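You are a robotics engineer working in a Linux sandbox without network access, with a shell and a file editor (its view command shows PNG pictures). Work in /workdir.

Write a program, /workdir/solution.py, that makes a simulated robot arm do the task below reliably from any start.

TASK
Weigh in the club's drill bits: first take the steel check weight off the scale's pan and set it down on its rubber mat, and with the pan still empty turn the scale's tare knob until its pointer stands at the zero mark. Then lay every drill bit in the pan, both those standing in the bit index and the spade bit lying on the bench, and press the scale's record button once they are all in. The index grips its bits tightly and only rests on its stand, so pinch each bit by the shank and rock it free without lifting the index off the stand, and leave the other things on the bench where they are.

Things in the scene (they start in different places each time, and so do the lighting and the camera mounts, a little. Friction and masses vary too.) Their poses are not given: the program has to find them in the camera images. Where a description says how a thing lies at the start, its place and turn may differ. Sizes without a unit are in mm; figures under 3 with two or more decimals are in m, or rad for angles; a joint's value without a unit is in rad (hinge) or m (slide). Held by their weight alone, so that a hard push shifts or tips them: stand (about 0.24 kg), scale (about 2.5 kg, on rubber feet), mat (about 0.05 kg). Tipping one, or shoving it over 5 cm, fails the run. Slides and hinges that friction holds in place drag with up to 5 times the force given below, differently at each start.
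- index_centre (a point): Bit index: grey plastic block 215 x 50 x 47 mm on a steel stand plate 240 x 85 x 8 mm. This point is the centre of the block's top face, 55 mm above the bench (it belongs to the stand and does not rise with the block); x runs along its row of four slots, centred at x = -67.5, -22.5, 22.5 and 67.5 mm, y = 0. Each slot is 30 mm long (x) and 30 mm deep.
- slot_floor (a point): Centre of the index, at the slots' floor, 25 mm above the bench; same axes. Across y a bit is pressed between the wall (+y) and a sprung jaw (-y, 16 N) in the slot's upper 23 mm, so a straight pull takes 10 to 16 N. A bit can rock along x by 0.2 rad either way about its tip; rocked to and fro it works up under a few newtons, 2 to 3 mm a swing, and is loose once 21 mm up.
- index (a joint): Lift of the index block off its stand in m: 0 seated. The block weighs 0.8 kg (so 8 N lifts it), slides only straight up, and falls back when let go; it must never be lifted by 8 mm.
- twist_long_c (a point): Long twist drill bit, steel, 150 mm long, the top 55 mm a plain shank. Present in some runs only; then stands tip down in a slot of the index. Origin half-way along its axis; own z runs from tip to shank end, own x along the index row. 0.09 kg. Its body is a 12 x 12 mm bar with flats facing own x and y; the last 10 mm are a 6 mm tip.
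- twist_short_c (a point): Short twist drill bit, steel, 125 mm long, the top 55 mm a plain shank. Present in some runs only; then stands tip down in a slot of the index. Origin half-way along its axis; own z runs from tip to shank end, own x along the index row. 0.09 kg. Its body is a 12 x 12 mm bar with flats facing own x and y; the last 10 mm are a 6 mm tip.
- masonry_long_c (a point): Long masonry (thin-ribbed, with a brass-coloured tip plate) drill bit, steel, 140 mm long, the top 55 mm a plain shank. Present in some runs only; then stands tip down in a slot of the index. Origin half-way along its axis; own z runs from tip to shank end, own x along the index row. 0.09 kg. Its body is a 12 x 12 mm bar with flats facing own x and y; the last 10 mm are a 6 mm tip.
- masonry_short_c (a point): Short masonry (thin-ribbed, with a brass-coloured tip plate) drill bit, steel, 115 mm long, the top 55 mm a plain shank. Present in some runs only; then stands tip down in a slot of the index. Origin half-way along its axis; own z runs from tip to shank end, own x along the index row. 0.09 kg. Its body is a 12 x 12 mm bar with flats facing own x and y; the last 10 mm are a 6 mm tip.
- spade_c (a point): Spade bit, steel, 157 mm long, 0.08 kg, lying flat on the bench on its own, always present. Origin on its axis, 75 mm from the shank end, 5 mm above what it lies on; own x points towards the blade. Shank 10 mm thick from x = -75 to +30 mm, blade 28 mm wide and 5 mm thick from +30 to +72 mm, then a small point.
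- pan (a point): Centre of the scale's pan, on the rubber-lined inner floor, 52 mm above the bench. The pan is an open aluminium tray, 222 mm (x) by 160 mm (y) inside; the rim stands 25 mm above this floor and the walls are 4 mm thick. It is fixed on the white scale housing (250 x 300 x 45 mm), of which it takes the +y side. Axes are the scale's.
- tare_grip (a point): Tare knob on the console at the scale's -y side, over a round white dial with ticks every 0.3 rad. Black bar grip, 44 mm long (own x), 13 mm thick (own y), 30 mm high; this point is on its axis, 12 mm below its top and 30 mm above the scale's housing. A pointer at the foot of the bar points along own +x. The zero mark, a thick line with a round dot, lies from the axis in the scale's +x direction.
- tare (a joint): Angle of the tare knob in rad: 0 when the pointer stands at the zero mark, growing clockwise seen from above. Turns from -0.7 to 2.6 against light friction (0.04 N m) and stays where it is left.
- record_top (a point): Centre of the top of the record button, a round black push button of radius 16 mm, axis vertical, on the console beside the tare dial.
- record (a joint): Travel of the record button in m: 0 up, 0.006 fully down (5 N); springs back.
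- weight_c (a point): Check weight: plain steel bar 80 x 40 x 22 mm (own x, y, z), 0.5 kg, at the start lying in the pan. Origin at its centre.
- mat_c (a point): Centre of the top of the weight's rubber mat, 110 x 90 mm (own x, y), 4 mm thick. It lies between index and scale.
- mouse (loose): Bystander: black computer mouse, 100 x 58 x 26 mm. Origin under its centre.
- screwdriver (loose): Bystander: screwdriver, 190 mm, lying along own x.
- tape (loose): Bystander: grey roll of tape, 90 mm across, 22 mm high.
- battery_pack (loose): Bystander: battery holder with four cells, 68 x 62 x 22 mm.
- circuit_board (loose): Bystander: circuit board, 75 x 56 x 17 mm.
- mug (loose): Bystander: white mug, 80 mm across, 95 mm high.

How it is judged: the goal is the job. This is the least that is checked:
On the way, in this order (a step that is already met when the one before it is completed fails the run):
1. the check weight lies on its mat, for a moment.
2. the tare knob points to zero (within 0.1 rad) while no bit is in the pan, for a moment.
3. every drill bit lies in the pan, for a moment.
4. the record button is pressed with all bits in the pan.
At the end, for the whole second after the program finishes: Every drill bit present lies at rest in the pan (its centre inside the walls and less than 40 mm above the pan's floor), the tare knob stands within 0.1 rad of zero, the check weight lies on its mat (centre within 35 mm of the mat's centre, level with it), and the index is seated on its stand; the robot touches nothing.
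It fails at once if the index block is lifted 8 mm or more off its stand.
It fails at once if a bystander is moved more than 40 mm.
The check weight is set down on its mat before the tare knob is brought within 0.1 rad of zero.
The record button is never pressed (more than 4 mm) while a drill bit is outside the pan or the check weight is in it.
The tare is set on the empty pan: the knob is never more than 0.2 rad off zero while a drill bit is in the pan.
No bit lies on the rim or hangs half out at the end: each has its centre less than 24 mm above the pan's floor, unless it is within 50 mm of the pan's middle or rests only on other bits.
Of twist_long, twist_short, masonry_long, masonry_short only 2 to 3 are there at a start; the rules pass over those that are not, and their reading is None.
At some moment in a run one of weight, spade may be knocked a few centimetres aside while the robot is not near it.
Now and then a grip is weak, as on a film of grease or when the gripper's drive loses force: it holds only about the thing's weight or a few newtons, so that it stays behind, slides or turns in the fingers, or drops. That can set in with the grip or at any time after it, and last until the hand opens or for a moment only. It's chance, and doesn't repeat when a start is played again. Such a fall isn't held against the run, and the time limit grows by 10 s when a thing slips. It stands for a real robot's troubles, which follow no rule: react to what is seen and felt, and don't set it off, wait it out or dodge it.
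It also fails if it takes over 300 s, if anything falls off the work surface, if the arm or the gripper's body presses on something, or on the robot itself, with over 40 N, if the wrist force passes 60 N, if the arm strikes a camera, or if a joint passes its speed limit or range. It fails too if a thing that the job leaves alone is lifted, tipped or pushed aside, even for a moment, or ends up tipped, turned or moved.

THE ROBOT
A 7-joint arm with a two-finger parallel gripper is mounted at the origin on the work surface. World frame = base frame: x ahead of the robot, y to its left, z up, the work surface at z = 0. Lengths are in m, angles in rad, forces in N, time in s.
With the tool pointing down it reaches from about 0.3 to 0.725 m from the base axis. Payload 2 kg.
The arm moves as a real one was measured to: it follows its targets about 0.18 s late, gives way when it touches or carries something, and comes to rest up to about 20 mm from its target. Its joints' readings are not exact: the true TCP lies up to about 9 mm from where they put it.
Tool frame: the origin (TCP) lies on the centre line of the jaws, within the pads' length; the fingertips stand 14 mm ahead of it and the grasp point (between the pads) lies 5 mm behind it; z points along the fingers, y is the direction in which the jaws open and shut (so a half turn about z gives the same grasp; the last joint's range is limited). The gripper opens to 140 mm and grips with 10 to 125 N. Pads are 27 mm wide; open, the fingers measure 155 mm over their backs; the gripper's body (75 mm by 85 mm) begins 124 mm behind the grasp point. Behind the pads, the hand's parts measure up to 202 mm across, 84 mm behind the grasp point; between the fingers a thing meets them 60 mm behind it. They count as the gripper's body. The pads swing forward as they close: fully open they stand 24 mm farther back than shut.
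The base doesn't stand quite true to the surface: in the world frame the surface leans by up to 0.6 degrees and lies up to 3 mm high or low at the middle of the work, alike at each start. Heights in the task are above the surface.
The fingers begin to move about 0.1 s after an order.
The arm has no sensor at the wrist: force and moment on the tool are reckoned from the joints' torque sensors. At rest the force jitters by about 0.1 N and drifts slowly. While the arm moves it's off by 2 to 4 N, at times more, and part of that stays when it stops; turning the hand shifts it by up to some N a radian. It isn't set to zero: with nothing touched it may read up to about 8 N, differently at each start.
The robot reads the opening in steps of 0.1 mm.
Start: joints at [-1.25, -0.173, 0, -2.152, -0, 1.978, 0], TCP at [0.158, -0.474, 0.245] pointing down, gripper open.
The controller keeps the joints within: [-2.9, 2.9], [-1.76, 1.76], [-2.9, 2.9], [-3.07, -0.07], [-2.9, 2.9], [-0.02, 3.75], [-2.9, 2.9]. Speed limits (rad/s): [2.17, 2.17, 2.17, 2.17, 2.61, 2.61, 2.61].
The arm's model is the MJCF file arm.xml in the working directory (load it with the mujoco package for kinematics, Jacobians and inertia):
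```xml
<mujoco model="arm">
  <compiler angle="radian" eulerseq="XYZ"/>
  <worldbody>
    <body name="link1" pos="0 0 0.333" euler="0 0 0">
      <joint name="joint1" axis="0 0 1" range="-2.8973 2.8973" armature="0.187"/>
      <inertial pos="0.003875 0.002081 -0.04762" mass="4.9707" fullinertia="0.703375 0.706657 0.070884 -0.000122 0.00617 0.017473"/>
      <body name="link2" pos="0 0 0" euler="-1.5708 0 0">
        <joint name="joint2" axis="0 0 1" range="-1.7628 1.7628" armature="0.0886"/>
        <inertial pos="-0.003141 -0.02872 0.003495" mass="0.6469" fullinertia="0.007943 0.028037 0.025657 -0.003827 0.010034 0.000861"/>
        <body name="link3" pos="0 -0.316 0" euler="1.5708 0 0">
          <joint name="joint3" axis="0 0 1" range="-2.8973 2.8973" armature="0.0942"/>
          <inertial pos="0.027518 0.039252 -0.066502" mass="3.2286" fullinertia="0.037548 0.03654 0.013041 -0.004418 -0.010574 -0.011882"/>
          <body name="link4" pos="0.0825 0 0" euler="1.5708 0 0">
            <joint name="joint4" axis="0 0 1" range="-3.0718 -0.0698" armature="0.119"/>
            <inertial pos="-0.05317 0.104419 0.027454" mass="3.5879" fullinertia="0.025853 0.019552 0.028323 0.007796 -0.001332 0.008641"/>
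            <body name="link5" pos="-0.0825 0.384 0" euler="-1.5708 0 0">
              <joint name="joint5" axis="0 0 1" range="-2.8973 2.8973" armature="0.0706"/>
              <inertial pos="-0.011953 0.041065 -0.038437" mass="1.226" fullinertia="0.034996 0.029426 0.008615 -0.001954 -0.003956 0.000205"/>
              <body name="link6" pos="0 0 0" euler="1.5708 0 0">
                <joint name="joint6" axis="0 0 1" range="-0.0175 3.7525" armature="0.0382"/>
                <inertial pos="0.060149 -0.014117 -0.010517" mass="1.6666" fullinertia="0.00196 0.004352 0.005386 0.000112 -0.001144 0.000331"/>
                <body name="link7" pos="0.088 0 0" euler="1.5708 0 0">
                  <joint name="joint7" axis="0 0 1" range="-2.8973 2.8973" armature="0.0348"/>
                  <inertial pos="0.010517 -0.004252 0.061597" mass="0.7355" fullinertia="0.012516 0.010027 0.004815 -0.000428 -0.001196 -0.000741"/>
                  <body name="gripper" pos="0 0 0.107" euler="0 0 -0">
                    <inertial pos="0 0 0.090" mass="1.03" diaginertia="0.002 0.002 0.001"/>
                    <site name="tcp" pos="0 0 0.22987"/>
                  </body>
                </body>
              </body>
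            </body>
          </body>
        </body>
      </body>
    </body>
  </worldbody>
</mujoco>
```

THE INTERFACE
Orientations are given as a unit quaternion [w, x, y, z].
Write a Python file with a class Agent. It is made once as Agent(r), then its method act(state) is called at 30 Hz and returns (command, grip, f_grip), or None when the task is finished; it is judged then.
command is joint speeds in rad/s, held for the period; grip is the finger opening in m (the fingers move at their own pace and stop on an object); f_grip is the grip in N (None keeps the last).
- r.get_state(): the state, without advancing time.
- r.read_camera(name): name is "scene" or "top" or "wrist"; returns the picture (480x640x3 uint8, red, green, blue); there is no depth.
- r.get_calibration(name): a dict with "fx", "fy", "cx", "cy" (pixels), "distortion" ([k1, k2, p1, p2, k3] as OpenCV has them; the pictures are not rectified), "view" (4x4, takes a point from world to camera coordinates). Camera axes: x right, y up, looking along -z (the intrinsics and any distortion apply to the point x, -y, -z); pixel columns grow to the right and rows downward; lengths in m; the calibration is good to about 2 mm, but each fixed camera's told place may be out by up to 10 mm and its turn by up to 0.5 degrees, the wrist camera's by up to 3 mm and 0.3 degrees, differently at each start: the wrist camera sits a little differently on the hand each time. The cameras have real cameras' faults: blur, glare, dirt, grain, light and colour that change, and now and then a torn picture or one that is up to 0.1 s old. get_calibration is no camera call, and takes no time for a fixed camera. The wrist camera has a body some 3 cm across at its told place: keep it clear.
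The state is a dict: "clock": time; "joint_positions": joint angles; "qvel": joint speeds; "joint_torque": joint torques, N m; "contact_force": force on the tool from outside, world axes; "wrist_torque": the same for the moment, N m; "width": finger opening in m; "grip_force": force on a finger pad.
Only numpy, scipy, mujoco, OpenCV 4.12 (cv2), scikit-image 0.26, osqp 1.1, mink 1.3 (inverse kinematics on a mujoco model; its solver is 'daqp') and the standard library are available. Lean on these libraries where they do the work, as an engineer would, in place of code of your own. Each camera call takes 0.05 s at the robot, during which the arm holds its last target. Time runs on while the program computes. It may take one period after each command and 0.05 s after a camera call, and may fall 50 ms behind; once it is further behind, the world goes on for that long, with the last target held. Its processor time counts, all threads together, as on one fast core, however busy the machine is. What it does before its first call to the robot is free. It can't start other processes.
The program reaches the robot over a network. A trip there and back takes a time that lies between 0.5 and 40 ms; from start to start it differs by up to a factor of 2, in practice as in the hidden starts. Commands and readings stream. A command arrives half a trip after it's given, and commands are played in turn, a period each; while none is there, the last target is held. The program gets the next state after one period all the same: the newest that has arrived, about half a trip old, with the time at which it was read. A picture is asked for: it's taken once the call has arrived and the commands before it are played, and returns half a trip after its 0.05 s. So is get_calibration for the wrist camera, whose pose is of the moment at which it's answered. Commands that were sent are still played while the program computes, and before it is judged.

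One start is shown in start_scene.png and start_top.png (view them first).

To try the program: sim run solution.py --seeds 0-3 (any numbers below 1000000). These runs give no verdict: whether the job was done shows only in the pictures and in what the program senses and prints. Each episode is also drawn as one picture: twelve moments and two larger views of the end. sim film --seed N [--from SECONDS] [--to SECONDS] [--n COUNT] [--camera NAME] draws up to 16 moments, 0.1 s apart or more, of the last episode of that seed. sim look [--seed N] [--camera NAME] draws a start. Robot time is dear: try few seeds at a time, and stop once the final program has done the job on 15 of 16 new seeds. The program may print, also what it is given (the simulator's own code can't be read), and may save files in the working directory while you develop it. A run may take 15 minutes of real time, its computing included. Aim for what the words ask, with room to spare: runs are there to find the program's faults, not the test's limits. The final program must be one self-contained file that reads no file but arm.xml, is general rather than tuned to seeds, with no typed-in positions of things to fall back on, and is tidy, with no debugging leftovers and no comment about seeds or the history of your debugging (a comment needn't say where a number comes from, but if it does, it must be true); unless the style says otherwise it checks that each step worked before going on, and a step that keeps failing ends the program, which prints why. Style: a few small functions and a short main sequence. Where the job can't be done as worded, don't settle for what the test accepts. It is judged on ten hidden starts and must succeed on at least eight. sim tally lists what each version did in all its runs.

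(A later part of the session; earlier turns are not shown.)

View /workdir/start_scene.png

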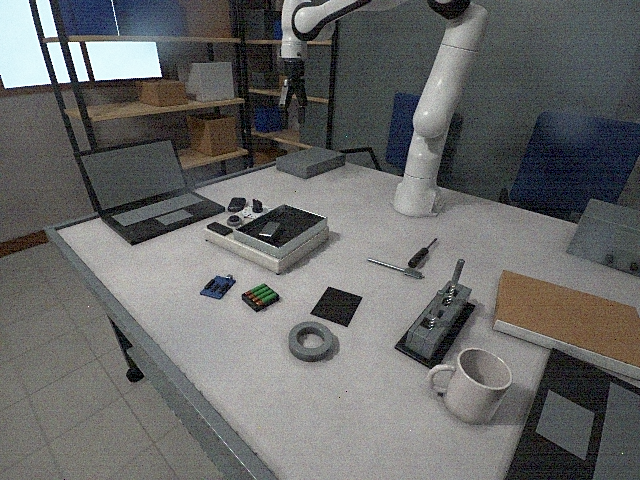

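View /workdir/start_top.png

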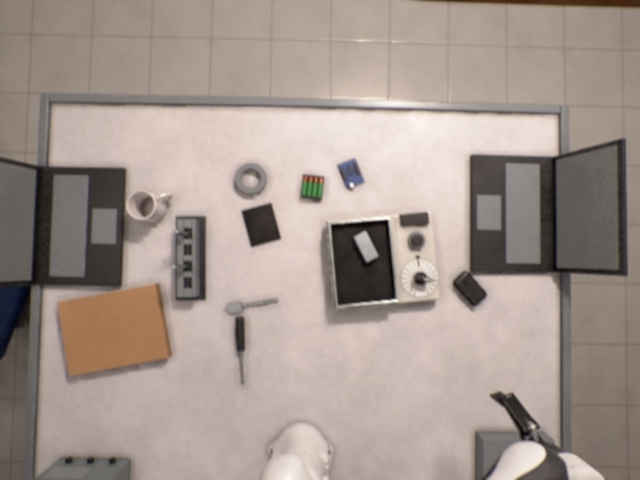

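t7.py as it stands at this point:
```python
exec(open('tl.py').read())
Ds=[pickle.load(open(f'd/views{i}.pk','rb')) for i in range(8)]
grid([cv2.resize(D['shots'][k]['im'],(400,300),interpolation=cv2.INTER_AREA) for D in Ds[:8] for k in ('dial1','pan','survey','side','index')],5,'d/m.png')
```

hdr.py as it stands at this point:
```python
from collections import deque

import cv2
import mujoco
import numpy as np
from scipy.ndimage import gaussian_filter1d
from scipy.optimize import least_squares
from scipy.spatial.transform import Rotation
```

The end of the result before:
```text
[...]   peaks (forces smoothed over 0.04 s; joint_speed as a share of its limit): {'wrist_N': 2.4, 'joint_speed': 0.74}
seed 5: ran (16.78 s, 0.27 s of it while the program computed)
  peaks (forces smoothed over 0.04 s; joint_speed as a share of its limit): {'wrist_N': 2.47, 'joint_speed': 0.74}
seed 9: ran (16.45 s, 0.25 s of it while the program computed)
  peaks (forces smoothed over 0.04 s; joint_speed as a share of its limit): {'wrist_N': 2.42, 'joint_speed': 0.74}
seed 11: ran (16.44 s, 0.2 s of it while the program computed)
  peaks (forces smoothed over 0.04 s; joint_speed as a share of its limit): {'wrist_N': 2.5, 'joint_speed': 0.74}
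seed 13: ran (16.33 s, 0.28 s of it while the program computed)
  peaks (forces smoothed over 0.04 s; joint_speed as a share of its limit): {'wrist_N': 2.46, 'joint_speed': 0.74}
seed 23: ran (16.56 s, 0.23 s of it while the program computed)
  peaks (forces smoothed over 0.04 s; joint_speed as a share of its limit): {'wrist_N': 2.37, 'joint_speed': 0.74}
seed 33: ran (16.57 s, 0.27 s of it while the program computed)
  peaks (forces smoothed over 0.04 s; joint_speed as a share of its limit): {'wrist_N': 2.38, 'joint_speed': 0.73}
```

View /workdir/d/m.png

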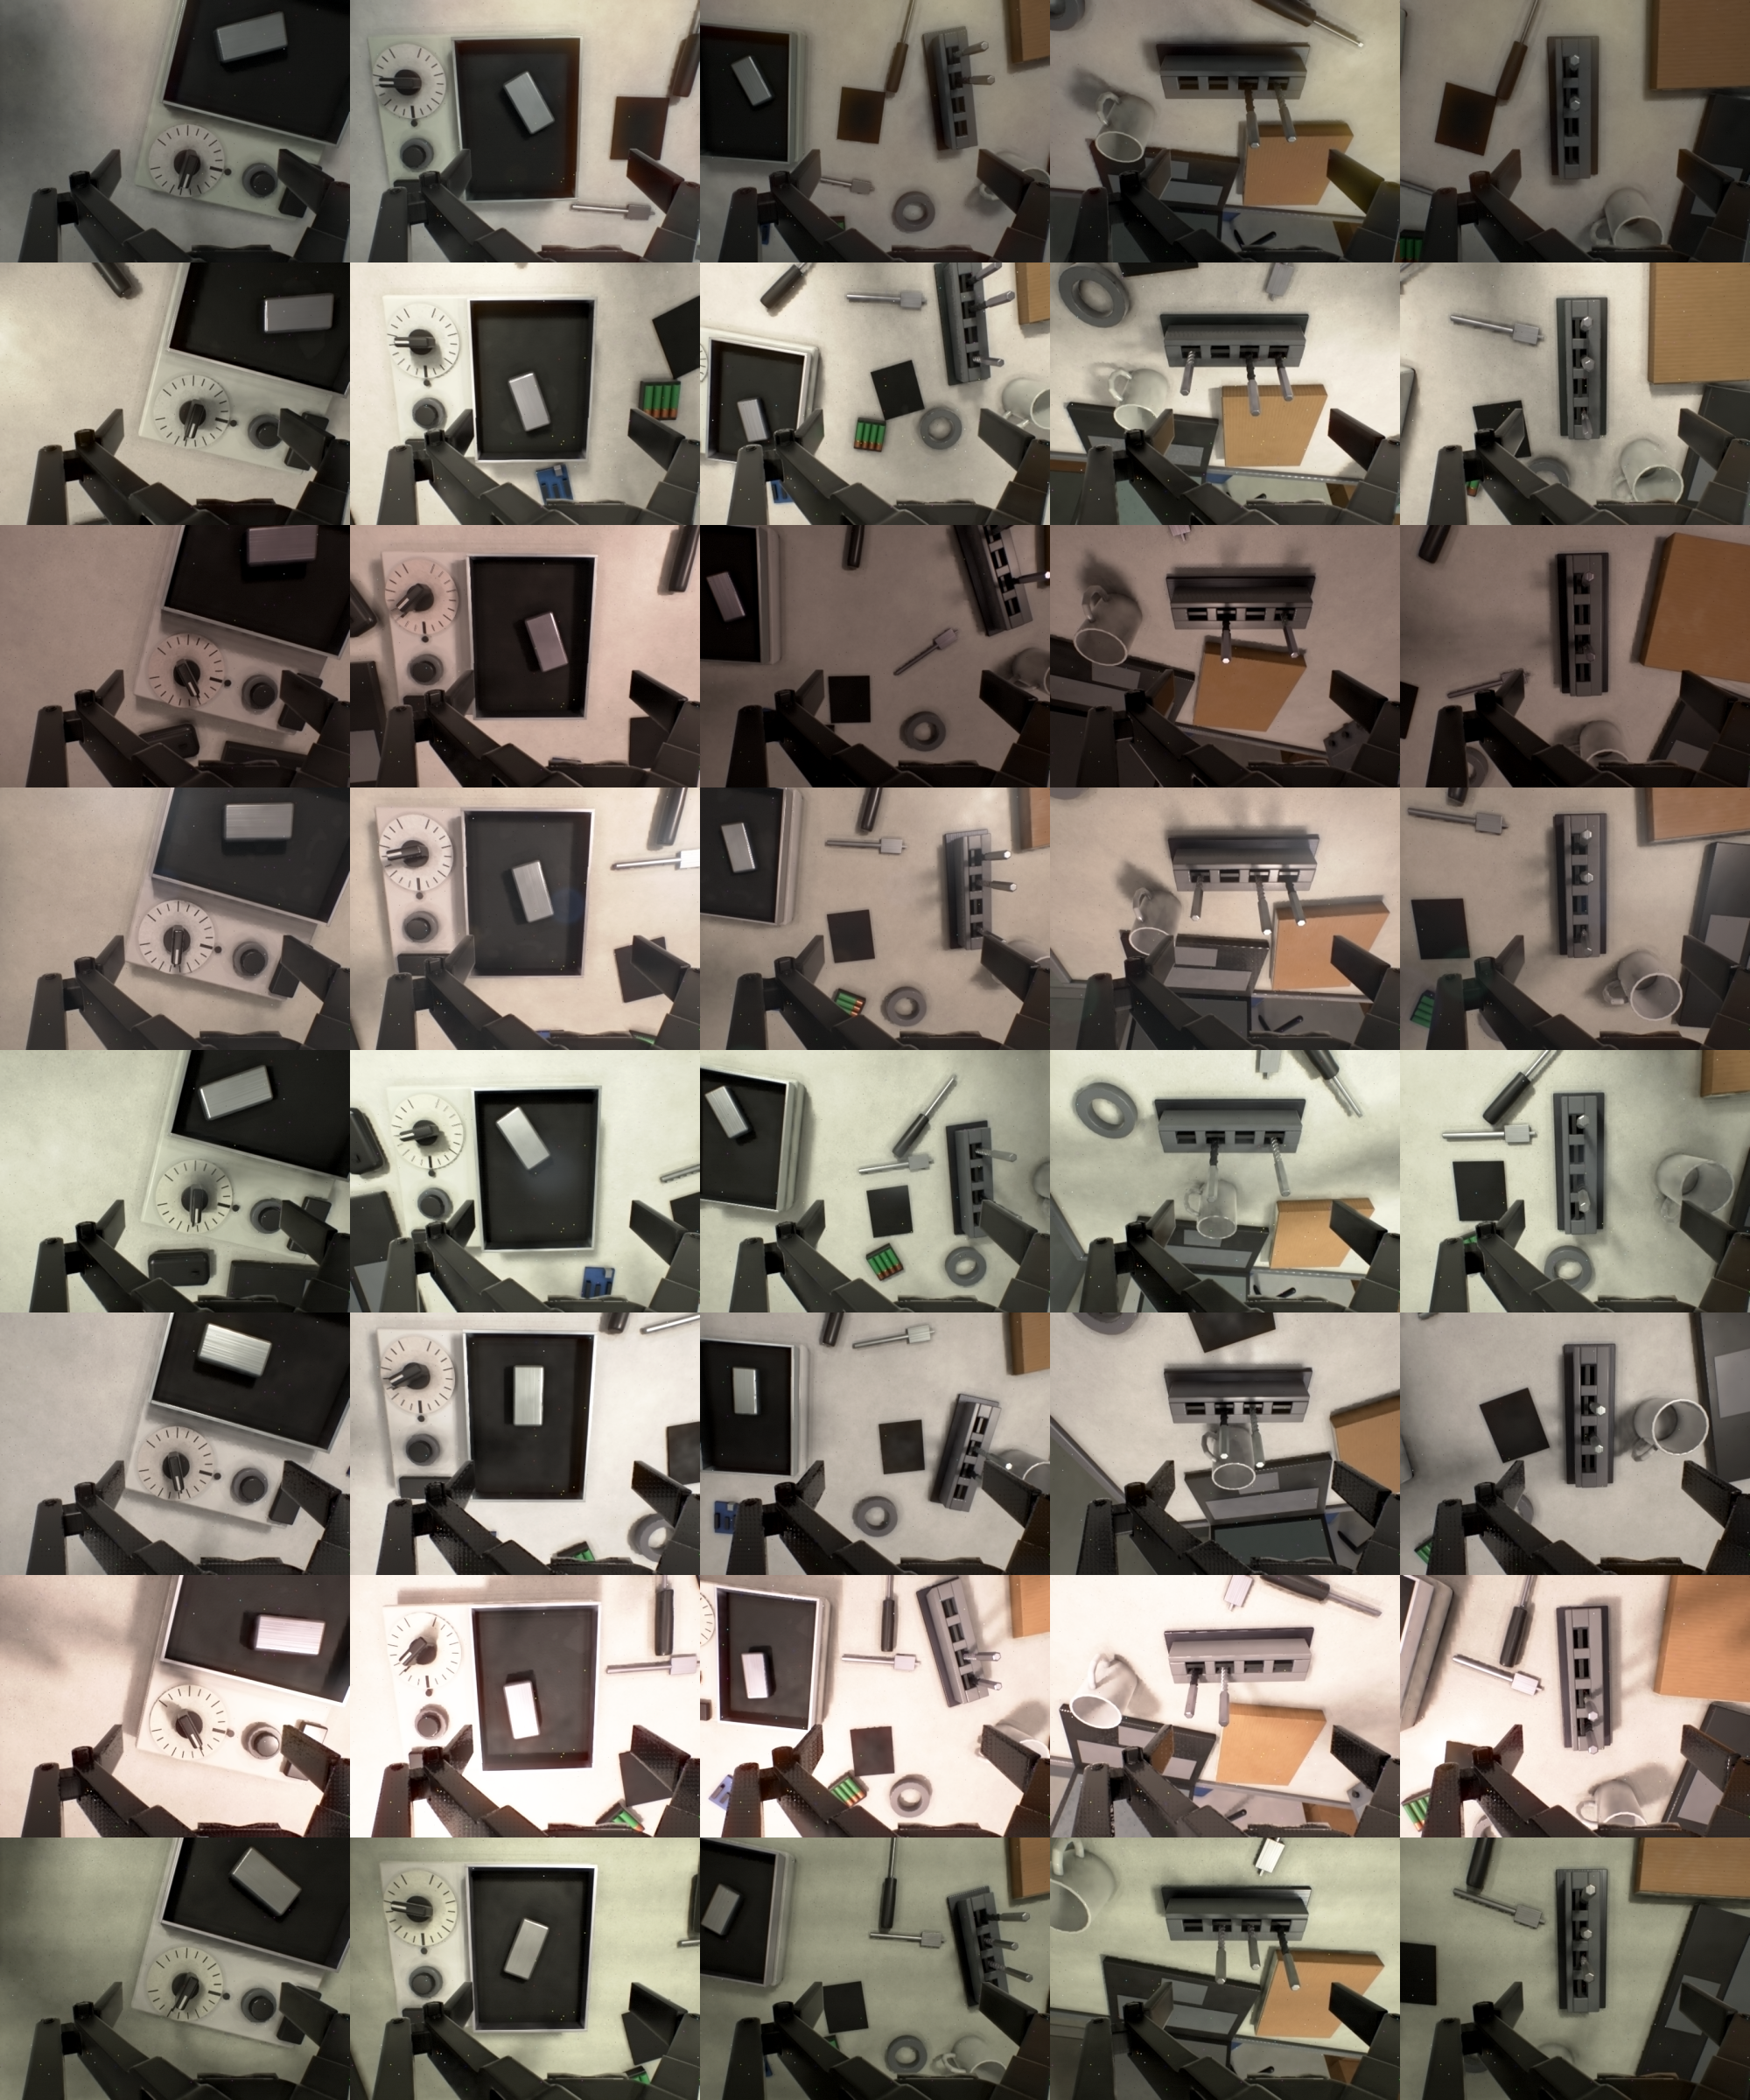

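```bash
cd /workdir; cat >> shapes_part.py <<'E'
DIAL = np.vstack([ring(0.059, 0.0047, 0), box(0.0335, 0.05, 0.004, 0, 1, 0.002)]
                 + [box(0.042, 0.049, 0.002, 0, 1, 0.0035)[[1, 2, 4, 5]] @ block_diag(turn(a).T, turn(a).T, 1)
                    for a in 0.3 * np.r_[-9:0, 1:10]])
KNOB = np.vstack([box(-0.022, 0.022, 0.013, 0.012, 0, 0.003), box(0.002, 0.021, 0.0045, 0.012, 1, 0.002)[::-1] * [1, 1, 1, -1, -1, -1, 1],
                  box(0.026, 0.039, 0.002, -0.024, 1, 0.002)])
BUTTON = np.vstack([ring(0, 0.016, 0), ring(0, 0.024, -0.014)])
E
sed -i 's/from scipy.ndimage/from scipy.linalg import block_diag\nfrom scipy.ndimage/' hdr.py
cat > t8.py <<'E'
exec(open('tl.py').read())
Ds=[pickle.load(open(f'd/views{i}.pk','rb'))['shots'] for i in range(8)]
def crop(v,items,c,h=70,k=3):
    im=cv2.resize((v.image*min(3,230/np.percentile(v.grey,95))).clip(0,255).astype('u1'),None,fx=k,fy=k,interpolation=cv2.INTER_CUBIC)
    for sh,p in items: draw(im,v,sh,p,k=k)
    u=v.project(np.array(c[:3]))*k
    return cv2.getRectSubPix(im,(2*h*k,2*h*k),tuple(map(float,u)))
if __name__=='__main__':
  out=[]
  for D in Ds:
    V={k:View(x['im'],x['cal']) for k,x in D.items() if k!='coarse'};C=D['coarse'];t=time.time()
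    v=V['pan'];p,s=search(v,PAN,C['pan'],.03,C['pan'][3]+np.arange(-.08,.09,.015),.0015);pan=refine(v,PAN,p,.01)
    print('pan',pan,round(s,2),pan-C['pan'])
    w,s=search(v,WEIGHT,place(pan,(0,0,.011)),(.09,.07),np.arange(0,np.pi,.06),.0015);w=refine(v,WEIGHT,w,.001);print(' w',round(s,2))
    for n in ('pan','dial1','dial2'):
        v=V[n];d,s=search(v,DIAL,place(pan,(0,-.145,-.005)),(.1,.025),pan[3]+np.array([-.02,0,.02]),.0007);d=refine(v,DIAL,d,.01)
        k,s2=search(v,KNOB,place(d,(0,0,.028)),.002,np.arange(0,2*np.pi,.03),.0007);k=refine(v,KNOB,k,.001)
        b,s3=search(v,BUTTON,place(d,(.08,0,.02)),(.05,.02),[0],.001)
        print(' ',n,'dial',(d[:3]-pan[:3])@turn(pan[3]),round(d[3]-pan[3],3),round(s,2),'knob',(k[:3]-d[:3])@turn(d[3]),round((d[3]-k[3])%6.283,3),round(s2,2),'but',(b[:3]-d[:3])@turn(d[3]),round(s3,2))
        if n!='pan': out.append(crop(v,[(DIAL,d),(KNOB,k),(BUTTON,b)],place(d,(.03,0,0)),h=105,k=2))
    for n in ('side','index'):
        v=V[n];p,s=search(v,INDEX,C['idx']+pan-C['pan'],.03,C['idx'][3]+np.arange(-.08,.09,.015),.0012);p=refine(v,INDEX,p,.01);print(' ',n,p,round(s,2))
    v=V['survey']
    ok=lambda P:(abs((P-pan[:3])@turn(pan[3]))[...,1]>.11)&(abs((P-p[:3])@turn(p[3]))[...,1]>.05)
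    sp,s=search(v,SPADE,(.55,(pan[1]+p[1])/2,pan[2]-.047),(.22,.15),np.arange(0,2*np.pi,.04),.0015,ok);print('  spade',sp,round(s,2),time.time()-t)
    out.append(crop(v,[(SPADE,sp)],sp,h=105,k=2))
  grid(out,6,'d/m.png')
E
python t8.py
```

View /workdir/d/m.png

```text
pan [ 0.5209 -0.1133  0.0501 -0.0836] 0.82 [ 0.0059 -0.0323 -0.0019  0.0164]
 w 0.93
  pan dial [-0.0595 -0.1559  0.0002] 0.002 0.96 knob [-0.0003  0.0035  0.0288] 1.653 0.63 but [0.1028 0.0039 0.02  ] 0.78
  dial1 dial [-0.065  -0.1509 -0.0043] 0.01 0.96 knob [ 0.0009 -0.0003  0.0217] 1.616 0.7 but [0.1009 0.0015 0.02  ] 0.8
  dial2 dial [-0.0615 -0.1503 -0.0042] 0.01 0.96 knob [0.0023 0.0013 0.0151] 1.604 0.77 but [0.101  0.0005 0.02  ] 0.83
  side [0.5178 0.2763 0.0508 0.1838] 0.78
  index [0.5255 0.2756 0.0543 0.1856] 0.82
  spade [0.4    0.1757 0.0031 6.04  ] 0.58 1.9454708099365234
pan [ 0.6099 -0.1153  0.0467 -0.1746] 0.92 [ 0.0049 -0.0163 -0.0053  0.0054]
 w 0.91
  pan dial [-0.0592 -0.156   0.0007] 0.003 0.95 knob [ 0.0007 -0.0114  0.002 ] 1.694 0.59 but [0.1036 0.0041 0.02  ] 0.87
  dial1 dial [-0.061  -0.1511 -0.0036] 0.014 0.97 knob [ 0.0007 -0.0001  0.022 ] 1.601 0.71 but [0.1001 0.0012 0.02  ] 0.67
  dial2 dial [-0.0623 -0.1519 -0.0032] 0.013 0.97 knob [0.0027 0.0022 0.0134] 1.582 0.76 but [ 0.1014 -0.0006  0.02  ] 0.82
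  side [0.4589 0.2821 0.047  0.1858] 0.76
  index [0.4663 0.2842 0.0508 0.1882] 0.85
  spade [ 0.421   0.1234 -0.0003  1.52  ] 0.55 2.0603880882263184
pan [ 0.4768 -0.2253  0.0466 -0.0694] 0.97 [-0.0022 -0.0153 -0.0054 -0.0094]
 w 0.9
  pan dial [-0.0592 -0.1565  0.0003] 0.005 0.94 knob [-0.0006 -0.0153 -0.0055] 0.792 0.62 but [0.1019 0.0024 0.02  ] 0.88
  dial1 dial [-0.0574 -0.1499 -0.004 ] 0.013 0.97 knob [ 0.0019 -0.0008  0.018 ] 0.888 0.73 but [0.1009 0.0022 0.02  ] 0.9
  dial2 dial [-0.0603 -0.1524 -0.0042] 0.011 0.94 knob [0.0018 0.0016 0.0172] 0.848 0.77 but [ 0.1011 -0.0008  0.02  ] 0.92
  side [0.4368 0.2826 0.0476 0.3903] 0.85
  index [0.4426 0.2873 0.0525 0.3943] 0.89
  spade [ 0.601   0.16   -0.0004  2.2   ] 0.64 1.5937349796295166
pan [ 0.4667 -0.1362  0.0495 -0.1498] 0.9 [-0.0123 -0.0192 -0.0025 -0.0098]
 w 0.91
  pan dial [-0.0594 -0.1567 -0.0009] 0.001 0.95 knob [ 0.0008 -0.0006  0.0227] 1.4 0.72 but [0.1029 0.0024 0.02  ] 0.72
  dial1 dial [-0.0599 -0.1516 -0.0041] 0.013 0.97 knob [ 0.003  -0.0086  0.0008] 1.387 0.6 but [0.1009 0.0019 0.02  ] 0.82
  dial2 dial [-0.0625 -0.1518 -0.0041] 0.011 0.95 knob [0.0017 0.0018 0.0157] 1.382 0.7 but [ 0.1014 -0.0011  0.02  ] 0.86
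  side [0.5432 0.294  0.0526 0.1121] 0.75
  index [0.5512 0.3    0.0545 0.1161] 0.84
  spade [0.451  0.0849 0.0025 1.52  ] 0.63 1.7133781909942627
pan [ 0.5139 -0.2334  0.0467 -0.1619] 0.96 [ 0.0079 -0.0084 -0.0053  0.0181]
 w 0.92
  pan dial [-0.06   -0.1562  0.    ] 0.002 0.92 knob [0.001  0.0006 0.0267] 1.398 0.67 but [0.1037 0.0038 0.02  ] 0.82
  dial1 dial [-0.0617 -0.1548 -0.0035] 0.009 0.96 knob [ 0.0014 -0.0012  0.0189] 1.368 0.76 but [0.097  0.0016 0.02  ] 0.62
  dial2 dial [-0.0626 -0.1497 -0.0041] 0.007 0.97 knob [0.0037 0.0019 0.016 ] 1.397 0.69 but [ 0.1014 -0.0007  0.02  ] 0.91
  side [0.5956 0.2126 0.0495 0.1479] 0.76
  index [0.607  0.2154 0.0527 0.1486] 0.85
  spade [ 0.4915  0.093  -0.0003  5.68  ] 0.57 1.583038568496704
pan [ 0.5245 -0.1039  0.0507 -0.0722] 0.91 [-0.0115 -0.0199 -0.0013 -0.0122]
 w 0.93
  pan dial [-0.0598 -0.1563 -0.    ] 0.001 0.96 knob [-0.0015 -0.0032  0.0176] 1.053 0.62 but [0.1028 0.0036 0.02  ] 0.92
  dial1 dial [-0.0598 -0.1534 -0.0042] 0.009 0.97 knob [0.0006 0.0005 0.0243] 1.11 0.68 but [0.1019 0.0024 0.02  ] 0.86
  dial2 dial [-0.0633 -0.1525 -0.0044] 0.008 0.97 knob [0.0016 0.0017 0.0149] 1.112 0.79 but [ 0.1011 -0.0006  0.02  ] 0.91
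  side [ 0.6194  0.3101  0.0514 -0.2038] 0.72
  index [ 0.6288  0.3114  0.055  -0.2056] 0.86
  spade [0.337  0.0407 0.0037 6.08  ] 0.61 1.8240938186645508
pan [ 0.5092 -0.0653  0.0507 -0.1125] 0.99 [ 0.0002 -0.0083 -0.0013  0.0275]
 w 0.89
  pan dial [-0.0602 -0.1566 -0.0008] -0.001 0.94 knob [-0.0008 -0.0083  0.0081] 0.821 0.68 but [0.1019 0.0025 0.02  ] 0.78
  dial1 dial [-0.0634 -0.154  -0.0034] 0.007 0.95 knob [ 0.0008 -0.0013  0.0188] 0.852 0.64 but [0.0957 0.0037 0.02  ] 0.62
  dial2 dial [-0.0639 -0.1515 -0.0037] 0.007 0.94 knob [0.0015 0.0014 0.0183] 0.842 0.73 but [ 0.1012 -0.0008  0.02  ] 0.81
  side [0.474  0.2762 0.053  0.3351] 0.76
  index [0.4832 0.2811 0.0567 0.3362] 0.88
  spade [0.508  0.1289 0.0037 1.48  ] 0.58 1.736163854598999
pan [ 0.4866 -0.1383  0.0483 -0.1826] 0.93 [-0.0044 -0.0153 -0.0037 -0.0026]
 w 0.93
  pan dial [-0.0598 -0.1558  0.0012] 0.001 0.97 knob [0.0001 0.0003 0.024 ] 1.777 0.7 but [0.1028 0.0032 0.02  ] 0.82
  dial1 dial [-0.0599 -0.1491 -0.0041] 0.008 0.96 knob [ 0.0011 -0.0007  0.0204] 1.757 0.69 but [0.101  0.0017 0.02  ] 0.91
  dial2 dial [-0.0618 -0.1535 -0.0042] 0.007 0.97 knob [0.0051 0.0036 0.003 ] 1.787 0.82 but [ 0.1006 -0.0014  0.02  ] 0.89
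  side [0.5639 0.3335 0.0487 0.2592] 0.77
  index [0.5671 0.3373 0.0535 0.2652] 0.84
  spade [0.5425 0.1835 0.0013 1.48  ] 0.61 1.5595886707305908
```

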